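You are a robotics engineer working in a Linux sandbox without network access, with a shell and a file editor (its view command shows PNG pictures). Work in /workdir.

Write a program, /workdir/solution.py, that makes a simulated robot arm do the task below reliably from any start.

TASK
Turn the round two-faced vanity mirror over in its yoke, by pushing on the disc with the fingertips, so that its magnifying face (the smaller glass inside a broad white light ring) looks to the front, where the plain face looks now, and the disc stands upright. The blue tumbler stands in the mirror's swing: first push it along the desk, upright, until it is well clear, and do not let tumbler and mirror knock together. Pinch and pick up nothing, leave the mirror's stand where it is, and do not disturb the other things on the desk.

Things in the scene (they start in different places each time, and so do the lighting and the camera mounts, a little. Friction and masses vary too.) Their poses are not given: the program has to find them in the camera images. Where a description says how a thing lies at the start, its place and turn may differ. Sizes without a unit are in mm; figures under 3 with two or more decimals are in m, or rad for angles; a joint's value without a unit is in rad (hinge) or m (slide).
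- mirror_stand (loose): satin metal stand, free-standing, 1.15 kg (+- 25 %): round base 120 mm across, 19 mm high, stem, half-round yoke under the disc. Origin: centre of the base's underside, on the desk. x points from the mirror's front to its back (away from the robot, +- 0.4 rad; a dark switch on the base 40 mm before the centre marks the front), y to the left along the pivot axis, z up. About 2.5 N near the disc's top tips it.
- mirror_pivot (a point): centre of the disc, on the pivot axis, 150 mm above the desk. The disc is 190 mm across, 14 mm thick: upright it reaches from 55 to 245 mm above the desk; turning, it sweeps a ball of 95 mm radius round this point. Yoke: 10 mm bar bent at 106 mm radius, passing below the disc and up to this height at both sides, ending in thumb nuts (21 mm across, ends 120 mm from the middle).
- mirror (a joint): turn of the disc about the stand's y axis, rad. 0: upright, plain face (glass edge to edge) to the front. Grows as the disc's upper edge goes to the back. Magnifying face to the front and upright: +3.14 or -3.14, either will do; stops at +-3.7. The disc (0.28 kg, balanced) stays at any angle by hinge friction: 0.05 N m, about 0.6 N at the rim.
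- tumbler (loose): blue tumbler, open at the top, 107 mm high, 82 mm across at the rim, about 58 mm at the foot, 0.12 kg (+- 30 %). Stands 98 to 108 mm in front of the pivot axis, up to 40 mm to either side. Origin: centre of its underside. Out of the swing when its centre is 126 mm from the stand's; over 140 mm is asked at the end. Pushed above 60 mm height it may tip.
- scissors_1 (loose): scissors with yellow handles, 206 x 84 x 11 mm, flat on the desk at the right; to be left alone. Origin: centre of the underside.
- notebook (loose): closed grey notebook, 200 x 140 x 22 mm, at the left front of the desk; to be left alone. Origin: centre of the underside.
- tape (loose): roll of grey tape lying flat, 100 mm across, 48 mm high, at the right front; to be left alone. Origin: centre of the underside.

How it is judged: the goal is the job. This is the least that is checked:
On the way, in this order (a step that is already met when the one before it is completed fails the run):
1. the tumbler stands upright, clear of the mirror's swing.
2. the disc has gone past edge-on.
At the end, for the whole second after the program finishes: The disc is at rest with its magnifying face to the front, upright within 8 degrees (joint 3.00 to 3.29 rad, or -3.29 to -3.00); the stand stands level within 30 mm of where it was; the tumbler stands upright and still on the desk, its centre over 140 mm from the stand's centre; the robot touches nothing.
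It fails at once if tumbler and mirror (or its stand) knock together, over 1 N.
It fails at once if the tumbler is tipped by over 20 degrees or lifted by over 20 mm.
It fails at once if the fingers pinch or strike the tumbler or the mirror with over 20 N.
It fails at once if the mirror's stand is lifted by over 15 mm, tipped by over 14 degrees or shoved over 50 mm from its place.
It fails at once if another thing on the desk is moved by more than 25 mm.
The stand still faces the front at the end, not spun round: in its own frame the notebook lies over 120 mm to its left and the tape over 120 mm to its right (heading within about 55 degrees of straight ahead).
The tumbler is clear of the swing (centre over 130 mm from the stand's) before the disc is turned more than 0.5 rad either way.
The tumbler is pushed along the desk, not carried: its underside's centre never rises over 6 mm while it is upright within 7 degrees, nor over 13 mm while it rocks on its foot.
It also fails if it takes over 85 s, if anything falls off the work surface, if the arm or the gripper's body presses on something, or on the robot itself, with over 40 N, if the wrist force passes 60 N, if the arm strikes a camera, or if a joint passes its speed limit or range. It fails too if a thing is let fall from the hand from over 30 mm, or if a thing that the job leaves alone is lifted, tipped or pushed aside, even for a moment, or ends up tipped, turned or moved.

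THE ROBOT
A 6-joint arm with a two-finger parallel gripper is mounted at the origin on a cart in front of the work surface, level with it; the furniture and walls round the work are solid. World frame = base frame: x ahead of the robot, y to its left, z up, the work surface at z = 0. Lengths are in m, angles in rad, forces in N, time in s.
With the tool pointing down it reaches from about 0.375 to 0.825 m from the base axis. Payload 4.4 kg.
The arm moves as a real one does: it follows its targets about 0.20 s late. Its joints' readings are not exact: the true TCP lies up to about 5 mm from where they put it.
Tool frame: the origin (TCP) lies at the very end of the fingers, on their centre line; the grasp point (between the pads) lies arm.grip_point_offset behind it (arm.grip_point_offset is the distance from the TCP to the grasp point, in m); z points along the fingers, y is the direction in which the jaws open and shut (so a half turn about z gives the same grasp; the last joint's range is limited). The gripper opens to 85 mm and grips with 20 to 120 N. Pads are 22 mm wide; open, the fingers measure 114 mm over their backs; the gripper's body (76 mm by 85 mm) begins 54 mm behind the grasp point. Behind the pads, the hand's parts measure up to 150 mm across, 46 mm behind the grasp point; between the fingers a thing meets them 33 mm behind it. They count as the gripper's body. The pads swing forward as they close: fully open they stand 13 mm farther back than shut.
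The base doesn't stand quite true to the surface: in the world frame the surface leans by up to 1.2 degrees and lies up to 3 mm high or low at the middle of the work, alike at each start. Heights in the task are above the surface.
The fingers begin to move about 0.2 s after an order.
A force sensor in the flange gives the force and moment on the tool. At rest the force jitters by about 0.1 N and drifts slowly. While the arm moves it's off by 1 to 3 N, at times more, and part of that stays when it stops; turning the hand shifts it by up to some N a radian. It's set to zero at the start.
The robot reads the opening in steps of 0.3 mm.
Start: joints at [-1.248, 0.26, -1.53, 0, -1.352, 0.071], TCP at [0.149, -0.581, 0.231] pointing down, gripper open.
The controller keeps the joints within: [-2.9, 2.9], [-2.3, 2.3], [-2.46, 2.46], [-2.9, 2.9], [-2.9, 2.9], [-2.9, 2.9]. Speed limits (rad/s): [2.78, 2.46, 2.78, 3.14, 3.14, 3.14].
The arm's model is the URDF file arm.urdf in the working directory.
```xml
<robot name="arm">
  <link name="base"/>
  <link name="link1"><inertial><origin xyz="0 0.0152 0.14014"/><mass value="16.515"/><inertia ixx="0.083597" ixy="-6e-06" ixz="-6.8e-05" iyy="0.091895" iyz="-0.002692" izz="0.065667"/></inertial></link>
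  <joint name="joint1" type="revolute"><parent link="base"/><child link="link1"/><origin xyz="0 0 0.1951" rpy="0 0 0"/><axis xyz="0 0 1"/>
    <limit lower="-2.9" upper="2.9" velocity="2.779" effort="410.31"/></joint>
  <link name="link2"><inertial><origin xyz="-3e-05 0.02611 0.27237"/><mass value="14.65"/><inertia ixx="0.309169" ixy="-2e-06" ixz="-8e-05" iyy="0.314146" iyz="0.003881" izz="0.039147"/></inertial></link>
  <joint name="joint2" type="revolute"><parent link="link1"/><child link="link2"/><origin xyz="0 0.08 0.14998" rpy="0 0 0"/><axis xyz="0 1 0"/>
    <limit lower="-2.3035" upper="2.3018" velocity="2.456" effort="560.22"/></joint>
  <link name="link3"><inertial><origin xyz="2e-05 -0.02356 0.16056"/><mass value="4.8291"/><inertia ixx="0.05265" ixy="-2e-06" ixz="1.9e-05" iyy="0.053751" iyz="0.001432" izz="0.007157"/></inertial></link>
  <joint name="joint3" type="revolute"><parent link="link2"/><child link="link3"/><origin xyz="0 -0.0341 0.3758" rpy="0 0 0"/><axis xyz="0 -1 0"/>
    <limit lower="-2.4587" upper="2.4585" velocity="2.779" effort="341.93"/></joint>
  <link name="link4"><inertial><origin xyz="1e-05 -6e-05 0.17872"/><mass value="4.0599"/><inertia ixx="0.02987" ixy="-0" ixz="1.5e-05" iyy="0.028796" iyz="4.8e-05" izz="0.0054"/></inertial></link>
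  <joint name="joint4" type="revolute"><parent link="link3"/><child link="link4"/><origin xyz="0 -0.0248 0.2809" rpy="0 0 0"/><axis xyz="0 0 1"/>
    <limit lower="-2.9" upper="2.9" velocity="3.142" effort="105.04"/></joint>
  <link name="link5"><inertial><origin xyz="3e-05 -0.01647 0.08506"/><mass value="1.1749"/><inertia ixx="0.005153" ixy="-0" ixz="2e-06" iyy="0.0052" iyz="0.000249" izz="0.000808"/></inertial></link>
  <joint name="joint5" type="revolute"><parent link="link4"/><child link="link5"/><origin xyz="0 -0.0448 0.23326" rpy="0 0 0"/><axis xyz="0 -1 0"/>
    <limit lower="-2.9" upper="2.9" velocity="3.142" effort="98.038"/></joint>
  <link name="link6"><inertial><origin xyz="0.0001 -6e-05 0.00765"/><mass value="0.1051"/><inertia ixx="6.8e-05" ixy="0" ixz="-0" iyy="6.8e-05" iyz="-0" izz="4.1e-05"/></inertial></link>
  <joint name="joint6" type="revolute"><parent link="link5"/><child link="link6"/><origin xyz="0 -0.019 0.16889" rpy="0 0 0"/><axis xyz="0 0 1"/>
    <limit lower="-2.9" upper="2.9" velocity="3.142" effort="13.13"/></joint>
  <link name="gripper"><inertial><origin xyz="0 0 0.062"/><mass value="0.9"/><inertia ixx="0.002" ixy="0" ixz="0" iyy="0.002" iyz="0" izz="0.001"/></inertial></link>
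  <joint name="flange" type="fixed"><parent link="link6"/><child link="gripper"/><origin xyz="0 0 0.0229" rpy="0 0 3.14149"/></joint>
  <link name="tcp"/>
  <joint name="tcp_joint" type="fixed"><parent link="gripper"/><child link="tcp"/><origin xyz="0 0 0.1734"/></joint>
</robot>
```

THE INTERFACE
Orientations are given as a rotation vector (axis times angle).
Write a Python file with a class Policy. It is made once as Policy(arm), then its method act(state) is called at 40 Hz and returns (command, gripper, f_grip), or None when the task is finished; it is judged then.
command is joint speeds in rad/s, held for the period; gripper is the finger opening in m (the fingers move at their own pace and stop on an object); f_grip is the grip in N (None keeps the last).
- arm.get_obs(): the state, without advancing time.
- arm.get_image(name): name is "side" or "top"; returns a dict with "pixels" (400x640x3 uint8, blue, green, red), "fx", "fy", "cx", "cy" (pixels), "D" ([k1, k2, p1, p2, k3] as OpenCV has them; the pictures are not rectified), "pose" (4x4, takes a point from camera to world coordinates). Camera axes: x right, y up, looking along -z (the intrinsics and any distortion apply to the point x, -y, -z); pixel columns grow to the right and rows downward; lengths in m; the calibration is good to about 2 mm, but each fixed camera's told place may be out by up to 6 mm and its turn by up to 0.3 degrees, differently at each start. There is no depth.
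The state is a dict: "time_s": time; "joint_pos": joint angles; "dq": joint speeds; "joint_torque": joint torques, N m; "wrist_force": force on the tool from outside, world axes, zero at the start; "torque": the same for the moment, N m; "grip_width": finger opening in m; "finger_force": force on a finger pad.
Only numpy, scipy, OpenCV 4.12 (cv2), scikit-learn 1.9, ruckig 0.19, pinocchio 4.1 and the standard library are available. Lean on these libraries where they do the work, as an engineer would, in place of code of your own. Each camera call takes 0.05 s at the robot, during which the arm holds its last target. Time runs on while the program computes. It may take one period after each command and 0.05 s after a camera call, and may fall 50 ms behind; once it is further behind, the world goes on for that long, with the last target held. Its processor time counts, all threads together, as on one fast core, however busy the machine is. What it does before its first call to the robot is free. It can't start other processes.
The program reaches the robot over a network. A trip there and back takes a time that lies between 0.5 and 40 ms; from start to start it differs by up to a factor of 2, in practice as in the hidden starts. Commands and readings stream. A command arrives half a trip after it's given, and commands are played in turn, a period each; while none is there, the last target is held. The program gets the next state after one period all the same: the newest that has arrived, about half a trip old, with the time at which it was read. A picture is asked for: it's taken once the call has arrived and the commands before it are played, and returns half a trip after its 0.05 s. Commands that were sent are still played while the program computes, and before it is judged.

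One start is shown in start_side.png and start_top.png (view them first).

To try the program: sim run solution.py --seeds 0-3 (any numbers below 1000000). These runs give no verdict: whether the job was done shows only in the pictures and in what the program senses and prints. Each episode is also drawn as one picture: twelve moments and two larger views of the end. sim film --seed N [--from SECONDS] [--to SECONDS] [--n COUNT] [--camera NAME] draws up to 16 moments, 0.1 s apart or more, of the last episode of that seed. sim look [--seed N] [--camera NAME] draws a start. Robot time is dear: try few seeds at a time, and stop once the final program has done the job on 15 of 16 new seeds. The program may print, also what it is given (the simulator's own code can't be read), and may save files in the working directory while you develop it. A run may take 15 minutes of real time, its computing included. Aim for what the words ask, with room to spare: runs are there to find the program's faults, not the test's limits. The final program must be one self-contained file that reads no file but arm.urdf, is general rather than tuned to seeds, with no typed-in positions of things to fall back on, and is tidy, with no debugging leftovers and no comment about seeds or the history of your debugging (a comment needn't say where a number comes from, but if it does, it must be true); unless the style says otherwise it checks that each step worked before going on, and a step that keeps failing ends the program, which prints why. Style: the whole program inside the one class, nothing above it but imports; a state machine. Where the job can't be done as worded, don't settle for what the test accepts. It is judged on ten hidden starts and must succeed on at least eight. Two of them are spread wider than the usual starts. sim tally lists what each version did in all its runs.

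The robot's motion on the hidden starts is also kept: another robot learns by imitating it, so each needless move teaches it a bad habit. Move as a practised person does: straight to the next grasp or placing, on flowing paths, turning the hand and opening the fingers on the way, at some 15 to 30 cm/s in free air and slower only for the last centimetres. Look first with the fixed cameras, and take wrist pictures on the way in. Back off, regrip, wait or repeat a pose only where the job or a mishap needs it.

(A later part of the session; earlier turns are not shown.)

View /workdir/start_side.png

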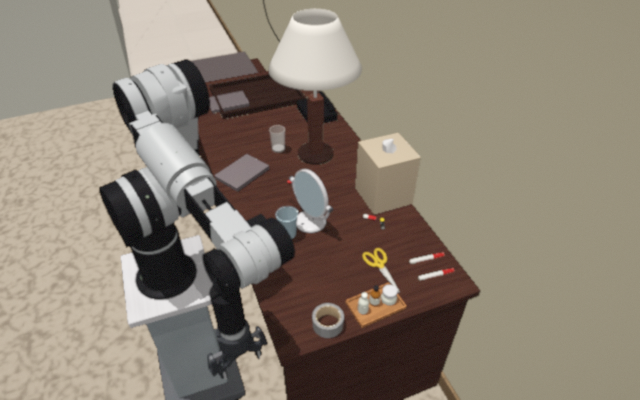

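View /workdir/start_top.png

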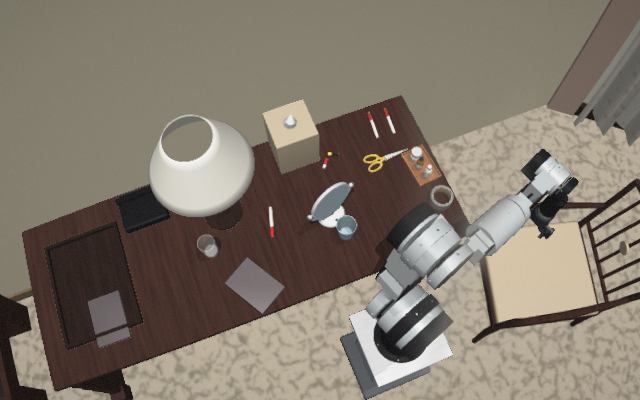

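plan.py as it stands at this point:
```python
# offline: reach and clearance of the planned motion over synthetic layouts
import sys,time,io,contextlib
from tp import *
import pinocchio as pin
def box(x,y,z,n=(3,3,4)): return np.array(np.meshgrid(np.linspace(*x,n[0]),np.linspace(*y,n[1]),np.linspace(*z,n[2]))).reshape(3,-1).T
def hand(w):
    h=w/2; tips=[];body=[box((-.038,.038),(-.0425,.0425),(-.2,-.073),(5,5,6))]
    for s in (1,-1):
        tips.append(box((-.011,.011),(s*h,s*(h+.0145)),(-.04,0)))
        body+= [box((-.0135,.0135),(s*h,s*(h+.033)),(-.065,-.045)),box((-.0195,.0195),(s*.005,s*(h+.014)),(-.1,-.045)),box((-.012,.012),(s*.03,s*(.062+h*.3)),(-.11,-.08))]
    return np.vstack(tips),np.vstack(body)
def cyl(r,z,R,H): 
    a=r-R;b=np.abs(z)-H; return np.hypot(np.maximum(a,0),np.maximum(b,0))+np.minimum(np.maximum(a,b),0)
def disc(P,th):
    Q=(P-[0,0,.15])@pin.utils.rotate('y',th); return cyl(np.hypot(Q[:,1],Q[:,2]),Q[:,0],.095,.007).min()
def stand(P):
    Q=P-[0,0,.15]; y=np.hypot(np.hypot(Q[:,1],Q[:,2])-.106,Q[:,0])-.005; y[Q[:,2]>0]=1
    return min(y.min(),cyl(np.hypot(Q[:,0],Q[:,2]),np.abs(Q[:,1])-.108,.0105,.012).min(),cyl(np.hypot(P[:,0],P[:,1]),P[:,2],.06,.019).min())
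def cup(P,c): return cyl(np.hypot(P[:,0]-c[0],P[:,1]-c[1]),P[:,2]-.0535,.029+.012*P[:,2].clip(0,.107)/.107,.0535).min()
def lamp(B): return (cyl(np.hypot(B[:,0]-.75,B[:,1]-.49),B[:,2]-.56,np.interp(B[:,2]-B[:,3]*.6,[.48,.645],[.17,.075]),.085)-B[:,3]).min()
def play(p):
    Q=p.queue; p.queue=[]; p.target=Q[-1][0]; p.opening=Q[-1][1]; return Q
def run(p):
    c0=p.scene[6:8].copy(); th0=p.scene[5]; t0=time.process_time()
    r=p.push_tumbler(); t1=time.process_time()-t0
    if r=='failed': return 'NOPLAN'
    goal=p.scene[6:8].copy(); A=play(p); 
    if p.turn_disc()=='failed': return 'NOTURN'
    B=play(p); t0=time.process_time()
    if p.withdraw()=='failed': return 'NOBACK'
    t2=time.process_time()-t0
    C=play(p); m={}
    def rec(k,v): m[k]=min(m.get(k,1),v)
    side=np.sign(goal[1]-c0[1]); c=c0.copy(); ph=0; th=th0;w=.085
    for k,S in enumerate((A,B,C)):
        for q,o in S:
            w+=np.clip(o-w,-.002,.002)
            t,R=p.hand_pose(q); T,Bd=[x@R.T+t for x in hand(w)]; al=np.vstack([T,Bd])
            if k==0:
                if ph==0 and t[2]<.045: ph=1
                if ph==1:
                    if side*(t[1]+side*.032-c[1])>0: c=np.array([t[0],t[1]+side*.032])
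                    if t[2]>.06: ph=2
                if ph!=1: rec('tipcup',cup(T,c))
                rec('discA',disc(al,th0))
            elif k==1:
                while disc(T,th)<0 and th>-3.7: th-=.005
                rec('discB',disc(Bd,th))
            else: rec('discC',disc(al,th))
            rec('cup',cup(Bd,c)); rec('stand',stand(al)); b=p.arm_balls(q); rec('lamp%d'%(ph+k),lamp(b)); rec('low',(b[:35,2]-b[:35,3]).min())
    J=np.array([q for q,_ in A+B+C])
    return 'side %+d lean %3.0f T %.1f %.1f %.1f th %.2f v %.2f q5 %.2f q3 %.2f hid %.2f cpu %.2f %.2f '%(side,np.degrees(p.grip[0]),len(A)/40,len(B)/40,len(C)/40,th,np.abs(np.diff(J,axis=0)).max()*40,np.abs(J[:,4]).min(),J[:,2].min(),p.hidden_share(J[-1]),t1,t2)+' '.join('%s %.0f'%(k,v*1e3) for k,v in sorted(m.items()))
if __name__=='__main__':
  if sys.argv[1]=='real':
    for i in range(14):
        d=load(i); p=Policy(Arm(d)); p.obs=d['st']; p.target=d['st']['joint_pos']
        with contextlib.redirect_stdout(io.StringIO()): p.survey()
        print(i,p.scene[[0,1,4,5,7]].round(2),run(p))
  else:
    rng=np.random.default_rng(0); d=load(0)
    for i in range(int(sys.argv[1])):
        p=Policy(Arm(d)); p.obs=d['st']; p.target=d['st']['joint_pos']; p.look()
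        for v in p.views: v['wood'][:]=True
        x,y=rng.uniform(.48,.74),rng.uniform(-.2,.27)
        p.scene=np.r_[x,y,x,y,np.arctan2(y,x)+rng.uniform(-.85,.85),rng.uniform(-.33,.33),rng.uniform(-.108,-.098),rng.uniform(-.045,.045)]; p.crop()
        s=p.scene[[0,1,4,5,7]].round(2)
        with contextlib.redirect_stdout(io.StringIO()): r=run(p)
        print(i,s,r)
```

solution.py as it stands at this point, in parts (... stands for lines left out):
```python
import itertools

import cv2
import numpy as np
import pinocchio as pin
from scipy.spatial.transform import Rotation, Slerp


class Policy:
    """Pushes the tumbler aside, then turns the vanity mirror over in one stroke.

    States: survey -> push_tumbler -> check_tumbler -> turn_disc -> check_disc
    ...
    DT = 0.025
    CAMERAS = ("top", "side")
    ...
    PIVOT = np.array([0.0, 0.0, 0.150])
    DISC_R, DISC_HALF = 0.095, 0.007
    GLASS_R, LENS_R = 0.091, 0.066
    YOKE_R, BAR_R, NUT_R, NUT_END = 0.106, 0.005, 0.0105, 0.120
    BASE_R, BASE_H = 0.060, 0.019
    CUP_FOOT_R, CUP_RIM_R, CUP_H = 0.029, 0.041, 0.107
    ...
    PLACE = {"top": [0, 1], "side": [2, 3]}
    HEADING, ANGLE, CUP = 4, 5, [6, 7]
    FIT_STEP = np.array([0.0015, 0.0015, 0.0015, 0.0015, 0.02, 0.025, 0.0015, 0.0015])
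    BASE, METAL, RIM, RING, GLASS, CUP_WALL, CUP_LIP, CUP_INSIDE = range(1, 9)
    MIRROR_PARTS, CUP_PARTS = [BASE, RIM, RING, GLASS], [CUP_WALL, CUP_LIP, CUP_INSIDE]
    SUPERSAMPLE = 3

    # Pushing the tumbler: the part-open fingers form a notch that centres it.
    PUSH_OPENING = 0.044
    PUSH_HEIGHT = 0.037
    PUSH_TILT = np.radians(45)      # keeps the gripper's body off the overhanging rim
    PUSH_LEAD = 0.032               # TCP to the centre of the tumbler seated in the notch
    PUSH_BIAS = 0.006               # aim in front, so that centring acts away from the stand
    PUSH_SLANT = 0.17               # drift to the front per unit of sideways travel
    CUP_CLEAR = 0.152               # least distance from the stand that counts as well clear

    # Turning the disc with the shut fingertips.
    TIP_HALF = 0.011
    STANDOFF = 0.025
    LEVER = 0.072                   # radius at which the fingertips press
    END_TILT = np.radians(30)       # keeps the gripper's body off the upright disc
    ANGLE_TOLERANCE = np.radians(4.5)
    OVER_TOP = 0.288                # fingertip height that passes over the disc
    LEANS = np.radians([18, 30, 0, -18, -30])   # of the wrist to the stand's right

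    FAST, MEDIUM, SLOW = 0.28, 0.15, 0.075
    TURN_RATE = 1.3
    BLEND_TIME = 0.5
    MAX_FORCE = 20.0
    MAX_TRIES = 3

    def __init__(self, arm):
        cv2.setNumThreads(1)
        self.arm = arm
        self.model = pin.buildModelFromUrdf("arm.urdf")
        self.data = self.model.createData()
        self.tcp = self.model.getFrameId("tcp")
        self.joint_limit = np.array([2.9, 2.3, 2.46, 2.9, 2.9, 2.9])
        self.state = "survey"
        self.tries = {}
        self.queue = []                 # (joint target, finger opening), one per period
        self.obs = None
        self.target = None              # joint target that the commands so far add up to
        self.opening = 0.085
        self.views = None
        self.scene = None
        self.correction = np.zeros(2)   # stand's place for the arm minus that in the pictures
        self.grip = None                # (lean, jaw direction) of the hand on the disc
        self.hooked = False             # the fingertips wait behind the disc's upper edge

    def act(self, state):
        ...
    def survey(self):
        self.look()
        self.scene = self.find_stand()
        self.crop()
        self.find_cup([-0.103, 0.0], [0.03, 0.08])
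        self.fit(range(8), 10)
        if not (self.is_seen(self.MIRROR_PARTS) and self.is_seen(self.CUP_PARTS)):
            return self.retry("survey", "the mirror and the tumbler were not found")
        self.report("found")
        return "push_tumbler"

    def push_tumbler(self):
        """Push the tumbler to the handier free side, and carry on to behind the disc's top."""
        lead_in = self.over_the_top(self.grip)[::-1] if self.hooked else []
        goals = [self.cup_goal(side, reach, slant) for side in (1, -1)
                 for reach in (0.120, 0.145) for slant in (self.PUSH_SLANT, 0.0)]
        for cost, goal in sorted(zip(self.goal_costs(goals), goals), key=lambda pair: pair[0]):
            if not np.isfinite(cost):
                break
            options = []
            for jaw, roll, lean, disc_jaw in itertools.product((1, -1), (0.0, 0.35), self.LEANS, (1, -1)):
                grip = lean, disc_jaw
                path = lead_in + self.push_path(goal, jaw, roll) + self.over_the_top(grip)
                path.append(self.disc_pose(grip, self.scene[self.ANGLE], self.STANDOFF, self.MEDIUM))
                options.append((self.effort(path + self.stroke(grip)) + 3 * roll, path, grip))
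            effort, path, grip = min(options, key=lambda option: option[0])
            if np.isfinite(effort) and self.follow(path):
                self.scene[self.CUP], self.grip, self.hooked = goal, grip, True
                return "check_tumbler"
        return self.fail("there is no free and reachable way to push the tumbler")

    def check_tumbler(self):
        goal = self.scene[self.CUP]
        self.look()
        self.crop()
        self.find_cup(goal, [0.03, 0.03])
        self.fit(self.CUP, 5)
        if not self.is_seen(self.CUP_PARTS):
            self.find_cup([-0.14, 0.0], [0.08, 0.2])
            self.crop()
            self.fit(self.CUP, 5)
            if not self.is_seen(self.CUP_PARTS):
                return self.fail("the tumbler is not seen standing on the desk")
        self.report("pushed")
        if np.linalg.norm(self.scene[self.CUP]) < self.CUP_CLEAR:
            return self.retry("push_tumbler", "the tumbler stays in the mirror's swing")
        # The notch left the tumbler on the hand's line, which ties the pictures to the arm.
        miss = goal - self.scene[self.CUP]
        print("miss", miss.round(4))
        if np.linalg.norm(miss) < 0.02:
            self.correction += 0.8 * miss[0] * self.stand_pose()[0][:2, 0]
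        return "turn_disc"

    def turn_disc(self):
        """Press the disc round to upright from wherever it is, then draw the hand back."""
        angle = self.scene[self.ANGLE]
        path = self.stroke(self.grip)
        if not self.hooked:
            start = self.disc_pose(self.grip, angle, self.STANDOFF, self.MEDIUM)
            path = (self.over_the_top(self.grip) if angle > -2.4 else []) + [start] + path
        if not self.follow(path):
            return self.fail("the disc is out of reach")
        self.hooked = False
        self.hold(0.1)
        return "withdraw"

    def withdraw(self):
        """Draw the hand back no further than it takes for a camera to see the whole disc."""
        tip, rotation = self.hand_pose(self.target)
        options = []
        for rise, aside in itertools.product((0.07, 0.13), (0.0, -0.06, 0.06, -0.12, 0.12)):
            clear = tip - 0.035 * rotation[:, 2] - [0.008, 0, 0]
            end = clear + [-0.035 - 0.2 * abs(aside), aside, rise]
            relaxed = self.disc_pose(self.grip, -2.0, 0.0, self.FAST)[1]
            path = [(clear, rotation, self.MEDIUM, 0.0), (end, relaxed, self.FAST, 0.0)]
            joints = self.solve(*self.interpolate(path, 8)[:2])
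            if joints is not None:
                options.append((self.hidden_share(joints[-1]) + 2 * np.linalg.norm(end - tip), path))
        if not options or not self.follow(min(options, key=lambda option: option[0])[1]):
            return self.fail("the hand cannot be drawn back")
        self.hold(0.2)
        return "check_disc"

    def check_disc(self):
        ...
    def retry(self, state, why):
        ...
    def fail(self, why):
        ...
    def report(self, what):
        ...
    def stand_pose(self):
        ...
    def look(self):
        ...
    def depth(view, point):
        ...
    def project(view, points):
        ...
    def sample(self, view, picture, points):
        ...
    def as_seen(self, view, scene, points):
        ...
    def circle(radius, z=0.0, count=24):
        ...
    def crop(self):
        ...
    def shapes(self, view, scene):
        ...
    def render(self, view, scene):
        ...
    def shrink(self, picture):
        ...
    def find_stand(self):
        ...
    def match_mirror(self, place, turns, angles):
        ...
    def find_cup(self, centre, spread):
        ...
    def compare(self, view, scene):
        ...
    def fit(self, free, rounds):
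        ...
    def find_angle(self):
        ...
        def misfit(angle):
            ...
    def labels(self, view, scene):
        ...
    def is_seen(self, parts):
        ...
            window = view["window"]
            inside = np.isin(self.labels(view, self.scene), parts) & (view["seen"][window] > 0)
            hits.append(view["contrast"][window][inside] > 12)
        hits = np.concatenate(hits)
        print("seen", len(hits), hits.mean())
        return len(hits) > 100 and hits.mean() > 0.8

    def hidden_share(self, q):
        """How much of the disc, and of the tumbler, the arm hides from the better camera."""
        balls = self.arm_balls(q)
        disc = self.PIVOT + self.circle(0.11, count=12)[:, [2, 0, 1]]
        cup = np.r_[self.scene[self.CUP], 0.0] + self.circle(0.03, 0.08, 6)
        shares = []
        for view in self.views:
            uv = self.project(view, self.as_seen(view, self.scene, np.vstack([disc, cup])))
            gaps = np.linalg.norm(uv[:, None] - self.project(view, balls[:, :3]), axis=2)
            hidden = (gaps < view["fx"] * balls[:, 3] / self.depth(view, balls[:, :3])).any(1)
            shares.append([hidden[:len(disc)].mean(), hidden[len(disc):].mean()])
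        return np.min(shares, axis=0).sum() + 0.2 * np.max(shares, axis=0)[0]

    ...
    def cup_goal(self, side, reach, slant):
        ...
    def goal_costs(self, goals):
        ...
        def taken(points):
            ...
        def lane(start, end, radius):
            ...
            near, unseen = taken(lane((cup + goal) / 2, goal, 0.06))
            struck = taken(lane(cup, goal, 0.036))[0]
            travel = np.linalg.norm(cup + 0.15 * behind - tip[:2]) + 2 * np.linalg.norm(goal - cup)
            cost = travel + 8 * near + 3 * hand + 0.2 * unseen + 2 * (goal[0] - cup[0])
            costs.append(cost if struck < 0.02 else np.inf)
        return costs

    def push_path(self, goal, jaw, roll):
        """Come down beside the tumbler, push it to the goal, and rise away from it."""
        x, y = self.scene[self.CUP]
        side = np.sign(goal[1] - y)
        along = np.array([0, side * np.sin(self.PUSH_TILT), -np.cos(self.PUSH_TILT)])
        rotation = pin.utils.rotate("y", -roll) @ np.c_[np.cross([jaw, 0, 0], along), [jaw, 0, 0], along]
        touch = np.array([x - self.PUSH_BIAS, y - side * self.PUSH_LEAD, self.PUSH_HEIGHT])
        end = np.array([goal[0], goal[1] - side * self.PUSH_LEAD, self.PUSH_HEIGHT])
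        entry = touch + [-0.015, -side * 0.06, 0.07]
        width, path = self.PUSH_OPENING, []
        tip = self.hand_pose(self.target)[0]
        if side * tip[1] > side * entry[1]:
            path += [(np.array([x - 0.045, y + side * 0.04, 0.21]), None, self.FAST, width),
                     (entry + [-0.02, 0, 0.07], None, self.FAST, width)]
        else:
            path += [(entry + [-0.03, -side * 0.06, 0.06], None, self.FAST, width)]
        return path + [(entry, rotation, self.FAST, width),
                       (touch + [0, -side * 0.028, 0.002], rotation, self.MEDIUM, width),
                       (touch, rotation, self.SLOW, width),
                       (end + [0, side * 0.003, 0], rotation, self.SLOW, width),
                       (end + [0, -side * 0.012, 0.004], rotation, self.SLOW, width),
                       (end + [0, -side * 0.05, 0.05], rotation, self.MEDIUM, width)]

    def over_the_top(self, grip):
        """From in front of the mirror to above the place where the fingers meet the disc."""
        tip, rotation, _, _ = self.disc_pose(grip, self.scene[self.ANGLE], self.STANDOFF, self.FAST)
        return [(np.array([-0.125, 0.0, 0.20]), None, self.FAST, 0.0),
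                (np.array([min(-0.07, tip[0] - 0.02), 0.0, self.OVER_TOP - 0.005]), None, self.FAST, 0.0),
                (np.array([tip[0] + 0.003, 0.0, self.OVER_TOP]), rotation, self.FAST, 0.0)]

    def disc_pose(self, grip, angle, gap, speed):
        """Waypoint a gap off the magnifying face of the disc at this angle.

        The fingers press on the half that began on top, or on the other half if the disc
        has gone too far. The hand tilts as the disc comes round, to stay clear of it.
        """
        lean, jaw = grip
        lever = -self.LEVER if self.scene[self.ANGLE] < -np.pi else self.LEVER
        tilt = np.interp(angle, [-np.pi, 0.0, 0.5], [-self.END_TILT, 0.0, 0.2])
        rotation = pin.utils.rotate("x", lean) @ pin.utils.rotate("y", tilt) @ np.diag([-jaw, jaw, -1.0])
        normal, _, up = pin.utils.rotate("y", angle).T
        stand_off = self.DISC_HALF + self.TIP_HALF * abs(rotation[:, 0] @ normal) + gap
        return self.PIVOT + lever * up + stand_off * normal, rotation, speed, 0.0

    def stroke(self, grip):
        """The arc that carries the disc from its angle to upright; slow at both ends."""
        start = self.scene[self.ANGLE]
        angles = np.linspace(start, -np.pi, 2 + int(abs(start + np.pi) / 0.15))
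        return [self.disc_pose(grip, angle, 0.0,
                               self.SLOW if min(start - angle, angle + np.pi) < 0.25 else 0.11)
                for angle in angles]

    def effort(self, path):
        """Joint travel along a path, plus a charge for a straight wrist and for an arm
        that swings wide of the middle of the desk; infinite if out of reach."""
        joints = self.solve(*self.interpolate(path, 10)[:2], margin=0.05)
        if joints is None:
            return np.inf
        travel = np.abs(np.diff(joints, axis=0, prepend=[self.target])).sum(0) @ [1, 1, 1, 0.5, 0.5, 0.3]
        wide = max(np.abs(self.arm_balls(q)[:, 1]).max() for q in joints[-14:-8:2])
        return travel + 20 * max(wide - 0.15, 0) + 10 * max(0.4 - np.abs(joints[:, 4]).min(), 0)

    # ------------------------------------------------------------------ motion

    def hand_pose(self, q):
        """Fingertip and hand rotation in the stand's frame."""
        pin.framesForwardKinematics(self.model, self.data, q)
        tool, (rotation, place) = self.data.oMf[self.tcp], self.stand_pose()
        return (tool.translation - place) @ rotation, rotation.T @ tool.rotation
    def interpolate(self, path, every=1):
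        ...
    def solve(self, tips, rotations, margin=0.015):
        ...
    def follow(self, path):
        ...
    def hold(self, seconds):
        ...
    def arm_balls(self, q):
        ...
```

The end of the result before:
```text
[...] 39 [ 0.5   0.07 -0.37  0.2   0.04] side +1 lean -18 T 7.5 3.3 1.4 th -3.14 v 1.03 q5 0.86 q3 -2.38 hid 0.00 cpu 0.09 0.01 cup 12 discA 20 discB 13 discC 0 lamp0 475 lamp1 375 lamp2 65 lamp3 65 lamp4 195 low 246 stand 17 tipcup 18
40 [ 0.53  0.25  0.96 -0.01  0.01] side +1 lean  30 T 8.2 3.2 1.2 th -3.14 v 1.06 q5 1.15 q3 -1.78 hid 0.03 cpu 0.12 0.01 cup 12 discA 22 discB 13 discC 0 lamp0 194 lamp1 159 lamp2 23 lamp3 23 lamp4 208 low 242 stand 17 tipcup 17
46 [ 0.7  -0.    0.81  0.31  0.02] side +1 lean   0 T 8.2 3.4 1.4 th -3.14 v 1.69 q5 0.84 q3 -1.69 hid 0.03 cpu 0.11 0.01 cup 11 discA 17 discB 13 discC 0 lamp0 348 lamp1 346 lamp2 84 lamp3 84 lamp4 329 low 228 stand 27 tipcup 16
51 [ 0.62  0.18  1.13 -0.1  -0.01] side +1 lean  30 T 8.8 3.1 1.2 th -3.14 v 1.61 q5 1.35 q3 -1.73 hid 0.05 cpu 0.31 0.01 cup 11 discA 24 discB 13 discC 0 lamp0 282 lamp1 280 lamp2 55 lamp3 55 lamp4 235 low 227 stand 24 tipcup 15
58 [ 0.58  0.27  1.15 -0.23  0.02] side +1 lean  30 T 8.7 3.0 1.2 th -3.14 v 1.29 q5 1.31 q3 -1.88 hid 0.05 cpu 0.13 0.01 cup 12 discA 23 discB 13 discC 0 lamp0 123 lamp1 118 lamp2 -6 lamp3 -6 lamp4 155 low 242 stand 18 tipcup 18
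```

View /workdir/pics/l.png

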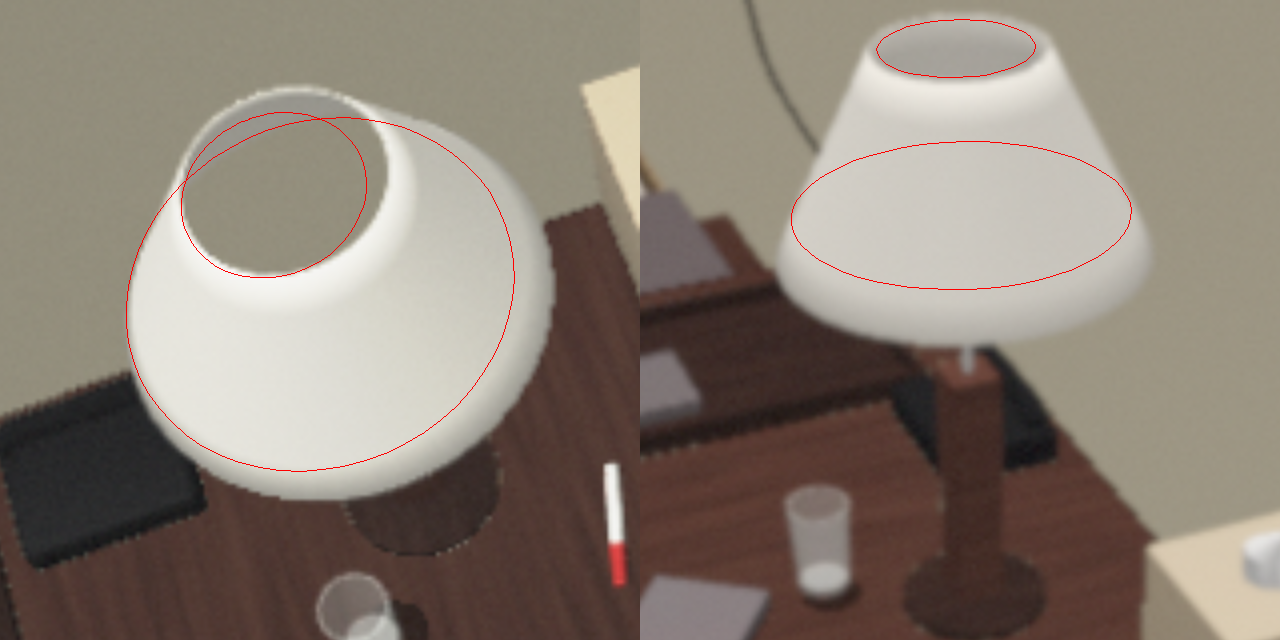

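```bash
cd /workdir; python - <<'E'
s=open('solution.py').read()
s=s.replace('from scipy.spatial','from scipy import ndimage\nfrom scipy.spatial')
s=s.replace('''    PUSH_TILT = np.radians(45)      # keeps the gripper's body off the overhanging rim
''','''    # (tilt back along the push, tilt to the stand's front), the handiest first. The first
    # tilt keeps the gripper's body off the overhanging rim.
    PUSH_TILTS = np.radians([(43, 0), (34, 0), (43, 20), (34, 20)])
''')
s=s.replace('''    LEANS = np.radians([18, 30, 0, -18, -30])   # of the wrist to the stand's right
''','''    LEANS = np.radians([0, 18, 30, -18, -30])   # of the wrist, to the stand's right
    HOOK_TILTS = (0.0, 0.27)        # of the wrist, to the stand's front, as the turn begins

    # Grid for the tall furniture over the desk.
    GRID_LOW, GRID_HIGH, CELL = np.array([0.3, -0.7, 0.3]), np.array([1.1, 0.8, 0.8]), 0.02
''')
s=s.replace('''        self.grip = None                # (lean, jaw direction) of the hand on the disc
''','''        self.headroom = None            # distance to tall furniture, for each grid cell
        self.grip = None                # (lean, hook tilt, jaw direction) of the hand on the disc
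''')
s=s.replace('''        self.report("found")
''','''        self.map_furniture()
        self.report("found")
''')
a=s.index('        for cost, goal in sorted('); b=s.index('    def check_tumbler')
s=s[:a]+'''        pushes = []
        for cost, goal in zip(self.goal_costs(goals), goals):
            for (rank, tilts), jaw in itertools.product(enumerate(self.PUSH_TILTS), (1, -1)):
                pushes.append((4 * cost + 0.5 * rank, goal, lead_in + self.push_path(goal, tilts, jaw)))
        push = self.cheapest(pushes)
        if push is None:
            return self.fail("there is no free and reachable way to push the tumbler")
        goal, path = push
        turn = self.cheapest([(3 * grip[1], grip, path + self.reach_disc(grip) + self.stroke(grip))
                              for grip in itertools.product(self.LEANS, self.HOOK_TILTS, (1, -1))])
        if turn is None or not self.follow(path + self.reach_disc(turn[0])):
            return self.fail("the disc is out of reach")
        self.scene[self.CUP], self.grip, self.hooked = goal, turn[0], True
        return "check_tumbler"

'''+s[b:]
s=s.replace("lead_in = self.over_the_top(self.grip)[::-1] if self.hooked else []","lead_in = self.reach_disc(self.grip)[-2::-1] if self.hooked else []")
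s=s.replace('''        angle = self.scene[self.ANGLE]
        path = self.stroke(self.grip)
        if not self.hooked:
            start = self.disc_pose(self.grip, angle, self.STANDOFF, self.MEDIUM)
            path = (self.over_the_top(self.grip) if angle > -2.4 else []) + [start] + path
        if not self.follow(path):
''','''        lead_in = [] if self.hooked else self.reach_disc(self.grip)
        if not self.follow(lead_in + self.stroke(self.grip)):
''')
s=s.replace("options.append((self.hidden_share(joints[-1]) + 2 * np.linalg.norm(end - tip), path))","""options.append((self.hidden_share(joints[-1]) + 2 * np.linalg.norm(end - tip)
                                + self.crowding(joints), path))""")
a=s.index('    def over_the_top'); b=s.index('    def disc_pose')
s=s[:a]+'''    def reach_disc(self, grip):
        """From in front of the mirror to just off the magnifying face, over the top if need be."""
        angle = self.scene[self.ANGLE]
        ready = self.disc_pose(grip, angle, self.STANDOFF, self.MEDIUM)
        if angle < -2.4:
            return [ready]
        x = ready[0][0]
        return [(np.array([-0.125, 0.0, 0.20]), None, self.FAST, 0.0),
                (np.array([min(-0.07, x - 0.02), 0.0, self.OVER_TOP - 0.005]), None, self.FAST, 0.0),
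                (np.array([x + 0.003, 0.0, self.OVER_TOP]), ready[1], self.FAST, 0.0), ready]

'''+s[b:]
s=s.replace('lean, jaw = grip','lean, hook_tilt, jaw = grip').replace('[-self.END_TILT, 0.0, 0.2])','[-self.END_TILT, -hook_tilt, 0.2 - hook_tilt])')
s=s.replace('''        stand_off = self.DISC_HALF + self.TIP_HALF * abs(rotation[:, 0] @ normal) + gap
''','''        overhang = (self.DISC_R - self.LEVER) * np.tan(max(angle - tilt, 0.0))
        stand_off = self.DISC_HALF + self.TIP_HALF * abs(rotation[:, 0] @ normal) + overhang + gap
''')
s=s.replace('goal, jaw, roll):','goal, tilts, jaw):').replace('np.sin(self.PUSH_TILT)','np.sin(tilts[0])').replace('np.cos(self.PUSH_TILT)','np.cos(tilts[0])').replace('rotate("y", -roll)','rotate("y", -tilts[1])')
a=s.index('    def effort'); b=s.index('    # ------------------------------------------------------------------ motion')
s=s[:a]+'''    def cheapest(self, options):
        """Of (cost, name, path) options, the (name, path) that is in reach and costs least once
        joint travel, a nearly straight wrist and nearness to furniture are added; or None."""
        least, best = np.inf, None
        for cost, name, path in sorted(options, key=lambda option: option[0]):
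            if cost >= least - 1.5:     # no path takes less joint travel than this
                break
            joints = self.solve(*self.interpolate(path, 10)[:2], margin=0.05)
            if joints is not None:
                cost += np.abs(np.diff(joints, axis=0)).sum(0) @ [1, 1, 1, 0.5, 0.5, 0.3]
                cost += 10 * max(0.4 - np.abs(joints[:, 4]).min(), 0) + self.crowding(joints)
                if cost < least:
                    least, best = cost, (name, path)
        return best

    def crowding(self, joints):
        """A charge that grows as the arm comes within 8 cm of tall furniture."""
        balls = np.vstack([self.arm_balls(q) for q in joints[::-2]])
        cells = (balls[:, :3] - self.GRID_LOW).T / self.CELL
        room = ndimage.map_coordinates(self.headroom, cells, order=1, cval=1.0) - balls[:, 3]
        return 1000 * max(0.08 - room.min(), 0) ** 2

'''+s[b:]
s=s.replace('''    def hidden_share(''','''    def map_furniture(self):
        """Tall light things such as a lamp shade: cells that both cameras show lighter than the walls."""
        axes = [np.arange(low, high, self.CELL) for low, high in zip(self.GRID_LOW, self.GRID_HIGH)]
        cells = np.stack(np.meshgrid(*axes, indexing="ij"), -1)
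        filled = np.ones(cells.shape[:3], bool)
        for view in self.views:
            blue = cv2.blur(view["pixels"][..., 0], (3, 3))
            wall = np.percentile(blue[~view["wood"] & (view["seen"] > 0)][::7], 35)
            light = ((blue > 1.2 * wall) & (view["seen"] > 0)).astype(np.uint8)
            filled &= self.sample(view, cv2.morphologyEx(light, cv2.MORPH_OPEN, np.ones((15, 15))), cells) > 0
        filled = ndimage.binary_opening(filled)
        self.headroom = ndimage.distance_transform_edt(~filled) * self.CELL if filled.any() else np.ones(filled.shape)

    def hidden_share(''')
open('solution.py','w').write(s)
s=open('plan.py').read()
a=s.index('def lamp'); b=s.index('def play')
s=s[:a]+'''_z,_t=np.meshgrid(np.linspace(0,1,20),np.linspace(0,6.28,100)); _r=.19-.105*_z
from scipy.spatial import cKDTree
LT=cKDTree(np.c_[(.755+_r*np.cos(_t)).ravel(),(.485+_r*np.sin(_t)).ravel(),(.425+.225*_z).ravel()])
def lamp(B): return (LT.query(B[:,:3])[0]-B[:,3]).min()
'''+s[b:]
s=s.replace("p.look()\n","p.look(); p.map_furniture()\n").replace("'lamp%d'%(ph+k)","'lamp%d'%((ph+k)>1)").replace("lean %3.0f","lean %3.0f %.2f").replace("np.degrees(p.grip[0]),","np.degrees(p.grip[0]),p.grip[1],").replace("rec('low',(b[:35,2]-b[:35,3]).min())","").replace("else: rec('discC',disc(al,th))","")
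open('plan.py','w').write(s)
E
export OMP_NUM_THREADS=1; python plan.py real ; python plan.py 100 > o.txt; grep -E 'NO|side -1|lamp. (-|[0-4]?[0-9] )|(cup|discA|discB|stand) (-|[0-9]( |$))' o.txt
python - <<'E'
from plan import *
o=[]
for i in range(14):
    d=load(i); p=Policy(Arm(d)); p.look(); t=time.process_time(); p.map_furniture(); t=time.process_time()-t
    P=np.argwhere(p.headroom==0)*.02+p.GRID_LOW
    L=LT.data; h=__import__('scipy').ndimage.map_coordinates(p.headroom,((L-p.GRID_LOW)/.02).T,order=1)
    near=L[:,1]<.45
    print(i,len(P),P.min(0),P.max(0),'ghost',(LT.query(P)[0]>.12).sum(),'miss %.3f'%h[near&(L[:,0]<.8)].max(),round(t,3))
E
```

```text
0 [ 0.62 -0.01 -0.23  0.08  0.03] side +1 lean  30 0.00 T 7.3 3.2 1.4 th -3.14 v 1.08 q5 0.55 q3 -2.20 hid 0.00 cpu 0.21 0.02 cup 10 discA 21 discB 12 lamp0 354 lamp1 300 stand 15 tipcup 17
1 [ 0.56  0.23  0.93  0.05 -0.01] side -1 lean   0 0.27 T 8.8 3.3 1.2 th -3.15 v 1.33 q5 0.63 q3 -2.41 hid 0.05 cpu 0.19 0.02 cup 10 discA 18 discB 13 lamp0 247 lamp1 71 stand 23 tipcup 18
2 [ 0.56  0.07  0.07 -0.07  0.02] side +1 lean  30 0.27 T 7.5 3.2 1.2 th -3.14 v 1.16 q5 0.72 q3 -2.25 hid 0.00 cpu 0.24 0.02 cup 10 discA 15 discB 9 lamp0 312 lamp1 235 stand 18 tipcup 19
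3 [ 0.66 -0.12 -0.14  0.15 -0.01] side +1 lean  30 0.27 T 7.5 3.4 1.2 th -3.14 v 1.06 q5 0.78 q3 -1.93 hid 0.03 cpu 0.20 0.02 cup 10 discA 13 discB 5 lamp0 448 lamp1 397 stand 24 tipcup 18
4 [ 0.62 -0.09 -0.47  0.23 -0.01] side +1 lean  30 0.00 T 7.7 3.4 1.4 th -3.15 v 1.15 q5 0.43 q3 -2.22 hid 0.02 cpu 0.23 0.02 cup 10 discA 20 discB 11 lamp0 412 lamp1 382 stand 21 tipcup 19
5 [ 0.67 -0.05 -0.21 -0.19 -0.01] side +1 lean  30 0.27 T 8.0 3.1 1.4 th -3.14 v 0.98 q5 0.61 q3 -2.09 hid 0.00 cpu 0.28 0.02 cup 2 discA 18 discB 11 lamp0 322 lamp1 320 stand 24 tipcup 14
6 [ 0.59 -0.13  0.02  0.12  0.01] side +1 lean  30 0.27 T 7.2 3.4 1.2 th -3.14 v 1.05 q5 0.94 q3 -1.98 hid 0.00 cpu 0.18 0.02 cup 10 discA 13 discB 6 lamp0 458 lamp1 406 stand 16 tipcup 18
7 [ 0.61 -0.05 -0.78  0.19  0.03] side +1 lean  18 0.27 T 7.6 3.4 1.2 th -3.15 v 1.36 q5 0.29 q3 -2.40 hid 0.03 cpu 0.23 0.01 cup 10 discA 14 discB 9 lamp0 340 lamp1 279 stand 19 tipcup 18
8 [ 0.52  0.03 -0.25 -0.15 -0.01] side +1 lean -18 0.27 T 7.9 3.1 1.4 th -3.14 v 0.91 q5 0.75 q3 -2.39 hid 0.00 cpu 0.22 0.02 cup 10 discA 20 discB 13 lamp0 368 lamp1 173 stand 18 tipcup 17
9 [ 0.7  -0.15 -0.02 -0.21  0.03] side +1 lean  30 0.27 T 7.0 3.1 1.4 th -3.14 v 1.10 q5 0.92 q3 -1.81 hid 0.03 cpu 0.21 0.02 cup 10 discA 18 discB 11 lamp0 420 lamp1 421 stand 16 tipcup 18
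10 [ 0.55  0.07 -0.06  0.   -0.03] side +1 lean  30 0.27 T 8.0 3.2 1.2 th -3.14 v 1.19 q5 0.61 q3 -2.36 hid 0.00 cpu 0.26 0.02 cup 10 discA 14 discB 7 lamp0 324 lamp1 242 stand 24 tipcup 17
11 [ 0.55 -0.01 -0.55  0.19  0.03] side +1 lean   0 0.27 T 7.7 3.4 1.4 th -3.14 v 1.03 q5 0.59 q3 -2.40 hid 0.03 cpu 0.22 0.02 cup 10 discA 15 discB 12 lamp0 352 lamp1 204 stand 24 tipcup 18
12 [ 0.64  0.06 -0.54  0.24 -0.02] side +1 lean  30 0.00 T 8.3 3.4 1.2 th -3.15 v 2.09 q5 0.05 q3 -2.34 hid 0.05 cpu 0.29 0.02 cup 10 discA 20 discB 11 lamp0 254 lamp1 227 stand 24 tipcup 18
13 [ 0.72  0.09 -0.01  0.26  0.04] side +1 lean  30 0.27 T 7.8 3.5 1.4 th -3.14 v 1.03 q5 0.62 q3 -1.92 hid 0.00 cpu 0.24 0.02 cup 10 discA 12 discB 3 lamp0 247 lamp1 188 stand 21 tipcup 18
1 [ 0.64  0.14  0.29  0.29 -0.04] side +1 lean  30 0.27 T 8.7 3.5 1.4 th -3.14 v 0.99 q5 0.82 q3 -2.02 hid 0.03 cpu 0.26 0.02 cup 10 discA 12 discB 3 lamp0 225 lamp1 126 stand 24 tipcup 17
3 [ 0.56 -0.   -0.8  -0.25  0.01] side -1 lean -30 0.27 T 9.1 3.0 1.4 th -3.14 v 0.97 q5 1.26 q3 -2.03 hid 0.00 cpu 0.22 0.02 cup 10 discA 19 discB 12 lamp0 -57 lamp1 16 stand 24 tipcup 17
4 [ 0.64 -0.02  0.81  0.32  0.01] side +1 lean  30 0.27 T 8.3 3.5 1.2 th -3.14 v 1.24 q5 1.35 q3 -1.71 hid 0.03 cpu 0.23 0.02 cup 3 discA 12 discB 2 lamp0 324 lamp1 254 stand 18 tipcup 17
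5 [ 0.66 -0.02 -0.65  0.15 -0.02] side +1 lean  30 0.27 T 8.1 3.4 1.2 th -3.14 v 1.23 q5 0.08 q3 -2.31 hid 0.03 cpu 0.28 0.02 cup 10 discA 13 discB 5 lamp0 304 lamp1 269 stand 23 tipcup 19
6 [ 0.61  0.22  1.08 -0.09 -0.02] side -1 lean -18 0.27 T 8.7 3.2 1.2 th -3.14 v 1.20 q5 0.37 q3 -2.38 hid 0.05 cpu 0.25 0.02 cup 3 discA 19 discB 13 lamp0 214 lamp1 75 stand 19 tipcup 18
7 [ 0.63 -0.04 -0.25  0.26  0.01] side +1 lean  30 0.27 T 7.6 3.5 1.4 th -3.14 v 1.07 q5 0.58 q3 -2.15 hid 0.00 cpu 0.21 0.02 cup 10 discA 12 discB 3 lamp0 382 lamp1 331 stand 22 tipcup 18
8 [ 0.5   0.19  0.85 -0.17 -0.04] side +1 lean   0 0.27 T 8.7 3.1 1.2 th -3.14 v 0.89 q5 0.60 q3 -2.30 hid 0.05 cpu 0.22 0.02 cup 3 discA 24 discB 13 lamp0 176 lamp1 155 stand 24 tipcup 17
12 [ 0.59  0.25  0.4  -0.05  0.04] side +1 lean -18 0.27 T 8.0 3.2 1.2 th -3.14 v 0.95 q5 0.48 q3 -2.25 hid 0.03 cpu 0.21 0.02 cup 10 discA 18 discB 13 lamp0 134 lamp1 26 stand 16 tipcup 18
13 [ 0.73  0.02  0.46 -0.    0.03] side +1 lean  30 0.27 T 7.7 3.2 1.2 th -3.14 v 1.10 q5 1.13 q3 -1.54 hid 0.08 cpu 0.25 0.02 cup 10 discA 14 discB 7 lamp0 327 lamp1 247 stand 17 tipcup 18
14 [0.59 0.15 0.6  0.29 0.02] side +1 lean -18 0.27 T 8.1 3.5 1.4 th -3.14 v 1.05 q5 0.23 q3 -2.43 hid 0.00 cpu 0.24 0.02 cup 10 discA 12 discB 7 lamp0 224 lamp1 79 stand 21 tipcup 19
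15 [ 0.72  0.25 -0.49  0.24  0.04] side +1 lean  18 0.27 T 8.4 3.5 1.2 th -3.14 v 1.09 q5 0.41 q3 -2.11 hid 0.05 cpu 0.24 0.02 cup 10 discA 13 discB 8 lamp0 51 lamp1 28 stand 13 tipcup 18
16 [ 0.52  0.26  1.12  0.21 -0.02] side +1 lean   0 0.27 T 9.3 3.4 1.2 th -3.14 v 2.09 q5 0.71 q3 -2.11 hid 0.03 cpu 0.25 0.02 cup 2 discA 15 discB 11 lamp0 180 lamp1 57 stand 32 tipcup 15
17 [ 0.69  0.23 -0.07  0.03  0.04] side +1 lean  30 0.27 T 8.1 3.3 1.4 th -3.14 v 1.20 q5 0.36 q3 -2.02 hid 0.02 cpu 0.29 0.02 cup 10 discA 13 discB 7 lamp0 112 lamp1 56 stand 17 tipcup 19
19 [ 0.68  0.04  0.79 -0.29 -0.04] side -1 lean -18 0.27 T 7.9 3.0 1.4 th -3.15 v 1.17 q5 0.37 q3 -2.25 hid 0.03 cpu 0.24 0.02 cup 3 discA 23 discB 13 lamp0 215 lamp1 175 stand 15 tipcup 18
20 [ 0.57  0.    0.8   0.04 -0.02] side +1 lean  30 0.27 T 8.5 3.3 1.2 th -3.14 v 1.27 q5 1.33 q3 -1.70 hid 0.03 cpu 0.23 0.02 cup 10 discA 13 discB 7 lamp0 342 lamp1 275 stand 24 tipcup 19
23 [ 0.73 -0.03  0.05  0.06 -0.03] side +1 lean  30 0.27 T 8.2 3.3 1.4 th -3.14 v 1.07 q5 0.83 q3 -1.81 hid 0.07 cpu 0.32 0.02 cup 10 discA 13 discB 6 lamp0 363 lamp1 299 stand 23 tipcup 18
24 [ 0.59  0.23 -0.41  0.21  0.03] side +1 lean  18 0.27 T 8.2 3.4 1.2 th -3.14 v 1.34 q5 0.34 q3 -2.36 hid 0.02 cpu 0.25 0.02 cup 10 discA 13 discB 8 lamp0 160 lamp1 81 stand 18 tipcup 18
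25 [ 0.48 -0.03 -0.78  0.1   0.02] side -1 lean -18 0.27 T 9.2 3.3 1.2 th -3.14 v 0.94 q5 1.02 q3 -2.24 hid 0.03 cpu 0.22 0.02 cup 2 discA 15 discB 10 lamp0 8 lamp1 147 stand 28 tipcup 15
26 [ 0.73 -0.14  0.43 -0.29 -0.01] side -1 lean  18 0.27 T 8.2 3.0 1.4 th -3.15 v 1.58 q5 0.67 q3 -2.13 hid 0.05 cpu 0.24 0.02 cup 10 discA 20 discB 13 lamp0 229 lamp1 216 stand 21 tipcup 18
27 [ 0.61  0.26  0.87 -0.13  0.03] side +1 lean -18 0.27 T 8.2 3.1 1.2 th -3.15 v 0.93 q5 0.23 q3 -2.24 hid 0.03 cpu 0.25 0.02 cup 2 discA 20 discB 13 lamp0 165 lamp1 38 stand 28 tipcup 15
28 [ 0.71  0.04 -0.21  0.33 -0.03] side +1 lean  30 0.27 T 8.4 3.5 1.4 th -3.14 v 1.03 q5 0.49 q3 -2.02 hid 0.00 cpu 0.26 0.02 cup 10 discA 12 discB 2 lamp0 282 lamp1 242 stand 24 tipcup 18
29 [0.71 0.18 0.54 0.3  0.02] side +1 lean  30 0.27 T 8.3 3.5 1.4 th -3.14 v 1.17 q5 1.01 q3 -1.63 hid 0.10 cpu 0.26 0.02 cup 10 discA 12 discB 3 lamp0 236 lamp1 73 stand 24 tipcup 16
31 [0.58 0.23 0.48 0.05 0.  ] side +1 lean -30 0.27 T 8.5 3.3 1.2 th -3.14 v 1.09 q5 0.58 q3 -2.33 hid 0.03 cpu 0.23 0.02 cup 10 discA 13 discB 7 lamp0 160 lamp1 34 stand 23 tipcup 18
32 [ 0.62 -0.16  0.57  0.05  0.02] side +1 lean  18 0.00 T 7.0 3.2 1.2 th -3.14 v 1.13 q5 1.17 q3 -1.59 hid 0.08 cpu 0.22 0.02 cup 3 discA 24 discB 13 lamp0 400 lamp1 375 stand 23 tipcup 18
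35 [ 0.53 -0.02 -0.78  0.15 -0.01] side -1 lean   0 0.27 T 8.8 3.4 1.2 th -3.15 v 0.91 q5 0.72 q3 -2.34 hid 0.03 cpu 0.23 0.02 cup 2 discA 16 discB 12 lamp0 -9 lamp1 121 stand 30 tipcup 15
36 [ 0.71  0.02  0.73  0.18 -0.03] side -1 lean  30 0.27 T 12.0 3.4 1.2 th -3.14 v 2.20 q5 0.57 q3 -2.17 hid 0.03 cpu 0.24 0.02 cup 3 discA 13 discB 5 lamp0 201 lamp1 222 stand 15 tipcup 17
38 [ 0.66 -0.05  0.28 -0.03  0.03] side +1 lean  30 0.27 T 7.2 3.2 1.4 th -3.15 v 1.06 q5 1.05 q3 -1.83 hid 0.05 cpu 0.21 0.02 cup 10 discA 14 discB 8 lamp0 396 lamp1 323 stand 18 tipcup 17
39 [ 0.5   0.07 -0.37  0.2   0.04] side +1 lean -18 0.27 T 7.7 3.4 1.4 th -3.14 v 1.08 q5 0.84 q3 -2.39 hid 0.00 cpu 0.23 0.02 cup 10 discA 14 discB 8 lamp0 331 lamp1 113 stand 17 tipcup 18
40 [ 0.53  0.25  0.96 -0.01  0.01] side +1 lean   0 0.27 T 8.3 3.2 1.2 th -3.14 v 2.13 q5 0.61 q3 -2.17 hid 0.05 cpu 0.22 0.02 cup 2 discA 19 discB 13 lamp0 195 lamp1 81 stand 28 tipcup 14
41 [ 0.65  0.23 -0.4   0.22 -0.02] side +1 lean  18 0.27 T 8.8 3.4 1.2 th -3.14 v 1.29 q5 0.32 q3 -2.22 hid 0.03 cpu 0.27 0.02 cup 10 discA 13 discB 8 lamp0 120 lamp1 59 stand 24 tipcup 19
45 [ 0.67  0.2  -0.32  0.13  0.04] side +1 lean  30 0.27 T 8.0 3.4 1.2 th -3.15 v 1.21 q5 0.11 q3 -2.18 hid 0.03 cpu 0.29 0.02 cup 10 discA 13 discB 6 lamp0 133 lamp1 93 stand 14 tipcup 18
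46 [ 0.7  -0.    0.81  0.31  0.02] side +1 lean  18 0.27 T 8.3 3.5 1.2 th -3.14 v 1.46 q5 1.20 q3 -1.69 hid 0.03 cpu 0.24 0.02 cup 3 discA 12 discB 6 lamp0 299 lamp1 219 stand 19 tipcup 17
47 [0.72 0.02 0.65 0.13 0.02] side +1 lean  30 0.27 T 7.8 3.4 1.2 th -3.14 v 1.15 q5 1.28 q3 -1.56 hid 0.03 cpu 0.25 0.02 cup 3 discA 13 discB 6 lamp0 277 lamp1 226 stand 20 tipcup 17
51 [ 0.62  0.18  1.13 -0.1  -0.01] side +1 lean -18 0.00 T 9.6 3.1 1.4 th -3.14 v 2.20 q5 0.46 q3 -2.10 hid 0.03 cpu 0.26 0.02 cup 2 discA 25 discB 13 lamp0 225 lamp1 67 stand 28 tipcup 16
58 [ 0.58  0.27  1.15 -0.23  0.02] side -1 lean -18 0.27 T 9.2 3.0 1.2 th -3.14 v 1.18 q5 0.36 q3 -2.40 hid 0.05 cpu 0.27 0.02 cup 3 discA 22 discB 13 lamp0 211 lamp1 69 stand 23 tipcup 17
61 [ 0.63 -0.11  0.64 -0.26 -0.01] side +1 lean  18 0.00 T 8.1 3.0 1.2 th -3.14 v 1.30 q5 1.16 q3 -1.64 hid 0.05 cpu 0.24 0.02 cup 3 discA 24 discB 13 lamp0 371 lamp1 357 stand 23 tipcup 16
64 [ 0.7   0.19  0.07 -0.02  0.02] side +1 lean  30 0.27 T 8.1 3.2 1.4 th -3.14 v 1.15 q5 0.57 q3 -1.92 hid 0.03 cpu 0.29 0.02 cup 10 discA 14 discB 8 lamp0 157 lamp1 95 stand 16 tipcup 18
65 [ 0.7   0.16  0.55  0.27 -0.03] side +1 lean  30 0.27 T 8.8 3.5 1.2 th -3.14 v 1.01 q5 1.03 q3 -1.60 hid 0.05 cpu 0.26 0.02 cup 10 discA 12 discB 3 lamp0 271 lamp1 97 stand 24 tipcup 16
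66 [ 0.67 -0.16 -0.36 -0.07  0.04] side +1 lean  30 0.27 T 7.0 3.2 1.4 th -3.14 v 1.15 q5 0.63 q3 -1.97 hid 0.00 cpu 0.16 0.02 cup 10 discA 15 discB 9 lamp0 452 lamp1 434 stand 19 tipcup 18
69 [ 0.74  0.19  0.73  0.26 -0.01] side -1 lean   0 0.27 T 9.1 3.5 1.5 th -3.14 v 1.11 q5 0.63 q3 -2.17 hid 0.00 cpu 0.26 0.02 cup 10 discA 14 discB 10 lamp0 109 lamp1 -9 stand 18 tipcup 18
72 [ 0.66  0.08  0.51  0.01 -0.02] side +1 lean  30 0.27 T 8.2 3.2 1.2 th -3.14 v 1.05 q5 1.08 q3 -1.68 hid 0.10 cpu 0.26 0.02 cup 10 discA 14 discB 7 lamp0 282 lamp1 193 stand 24 tipcup 18
74 [ 0.62  0.2   0.28 -0.02 -0.03] side +1 lean -18 0.27 T 8.8 3.2 1.4 th -3.15 v 0.83 q5 0.50 q3 -2.23 hid 0.00 cpu 0.26 0.02 cup 10 discA 17 discB 12 lamp0 185 lamp1 47 stand 28 tipcup 18
75 [ 0.67  0.2   0.59 -0.09  0.01] side +1 lean -30 0.27 T 8.5 3.2 1.2 th -3.15 v 1.55 q5 0.38 q3 -2.27 hid 0.03 cpu 0.28 0.02 cup 10 discA 15 discB 9 lamp0 236 lamp1 28 stand 24 tipcup 16
80 [ 0.57  0.07  0.17 -0.1   0.02] side +1 lean  30 0.27 T 7.5 3.2 1.2 th -3.15 v 1.14 q5 0.81 q3 -2.15 hid 0.03 cpu 0.23 0.02 cup 10 discA 16 discB 9 lamp0 310 lamp1 233 stand 18 tipcup 18
81 [ 0.63 -0.02  0.18  0.06 -0.02] side +1 lean  30 0.27 T 7.8 3.3 1.4 th -3.14 v 1.07 q5 0.93 q3 -2.01 hid 0.00 cpu 0.26 0.02 cup 10 discA 13 discB 7 lamp0 384 lamp1 296 stand 24 tipcup 18
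82 [ 0.62  0.09  0.33 -0.08  0.04] side +1 lean  30 0.27 T 7.3 3.2 1.4 th -3.14 v 1.10 q5 0.91 q3 -2.02 hid 0.05 cpu 0.21 0.02 cup 10 discA 15 discB 9 lamp0 275 lamp1 199 stand 16 tipcup 18
83 [ 0.59  0.2  -0.39  0.25 -0.02] side +1 lean  18 0.27 T 8.7 3.5 1.4 th -3.14 v 1.07 q5 0.29 q3 -2.35 hid 0.00 cpu 0.26 0.02 cup 10 discA 13 discB 7 lamp0 181 lamp1 105 stand 20 tipcup 18
84 [ 0.48  0.03 -0.48  0.31  0.04] side -1 lean -18 0.27 T 9.4 3.5 1.4 th -3.14 v 1.00 q5 0.93 q3 -2.39 hid 0.00 cpu 0.25 0.02 cup 10 discA 12 discB 6 lamp0 44 lamp1 129 stand 28 tipcup 17
85 [0.64 0.04 0.63 0.1  0.04] side +1 lean  30 0.27 T 7.4 3.3 1.2 th -3.14 v 1.10 q5 1.20 q3 -1.62 hid 0.05 cpu 0.24 0.02 cup 10 discA 13 discB 6 lamp0 309 lamp1 219 stand 19 tipcup 18
88 [ 0.67  0.03  0.89  0.18 -0.02] side -1 lean -30 0.27 T 8.2 3.4 1.2 th -3.14 v 1.75 q5 0.19 q3 -2.36 hid 0.05 cpu 0.25 0.02 cup 3 discA 13 discB 5 lamp0 237 lamp1 141 stand 17 tipcup 18
90 [ 0.71 -0.05 -0.06  0.06 -0.03] side +1 lean  30 0.27 T 8.0 3.3 1.2 th -3.14 v 1.09 q5 0.76 q3 -1.84 hid 0.03 cpu 0.28 0.02 cup 10 discA 13 discB 6 lamp0 386 lamp1 327 stand 24 tipcup 19
93 [ 0.66  0.07  0.32  0.26 -0.03] side +1 lean  30 0.27 T 8.4 3.5 1.4 th -3.14 v 0.97 q5 0.94 q3 -1.92 hid 0.05 cpu 0.27 0.02 cup 10 discA 12 discB 3 lamp0 296 lamp1 195 stand 24 tipcup 17
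96 [ 0.72 -0.   -0.2   0.07  0.01] side +1 lean  30 0.27 T 7.7 3.3 1.4 th -3.14 v 1.13 q5 0.56 q3 -1.94 hid 0.00 cpu 0.23 0.02 cup 10 discA 13 discB 6 lamp0 322 lamp1 281 stand 18 tipcup 18
97 [ 0.5   0.07  0.55  0.2  -0.03] side +1 lean  30 0.27 T 8.1 3.4 1.4 th -3.14 v 0.98 q5 1.09 q3 -2.17 hid 0.07 cpu 0.21 0.02 cup 10 discA 13 discB 5 lamp0 326 lamp1 228 stand 24 tipcup 19
0 2944 [0.56 0.04 0.3 ] [0.94 0.68 0.76] ghost 794 miss 0.054 0.012
1 3127 [ 0.3  -0.54  0.3 ] [0.92 0.7  0.78] ghost 1047 miss 0.054 0.013
2 2873 [0.56 0.04 0.3 ] [0.94 0.68 0.78] ghost 854 miss 0.069 0.012
3 2878 [0.56 0.02 0.3 ] [0.94 0.68 0.76] ghost 815 miss 0.061 0.011
4 2917 [0.54 0.04 0.3 ] [0.94 0.68 0.78] ghost 834 miss 0.061 0.012
5 2983 [ 0.48 -0.4   0.3 ] [0.94 0.68 0.78] ghost 839 miss 0.054 0.012
6 2966 [0.56 0.04 0.3 ] [0.94 0.68 0.78] ghost 841 miss 0.048 0.011
7 3142 [0.56 0.04 0.3 ] [0.94 0.68 0.78] ghost 872 miss 0.048 0.013
8 3014 [0.56 0.04 0.3 ] [0.94 0.68 0.78] ghost 904 miss 0.061 0.013
9 3062 [0.56 0.04 0.3 ] [0.94 0.68 0.76] ghost 824 miss 0.050 0.011
10 2793 [0.56 0.04 0.3 ] [0.92 0.68 0.76] ghost 730 miss 0.054 0.011
11 2599 [0.54 0.04 0.3 ] [0.92 0.68 0.78] ghost 812 miss 0.093 0.011
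12 3134 [ 0.3  -0.38  0.3 ] [0.94 0.68 0.78] ghost 897 miss 0.050 0.013
13 3030 [0.48 0.04 0.3 ] [0.94 0.68 0.76] ghost 855 miss 0.041 0.013
```

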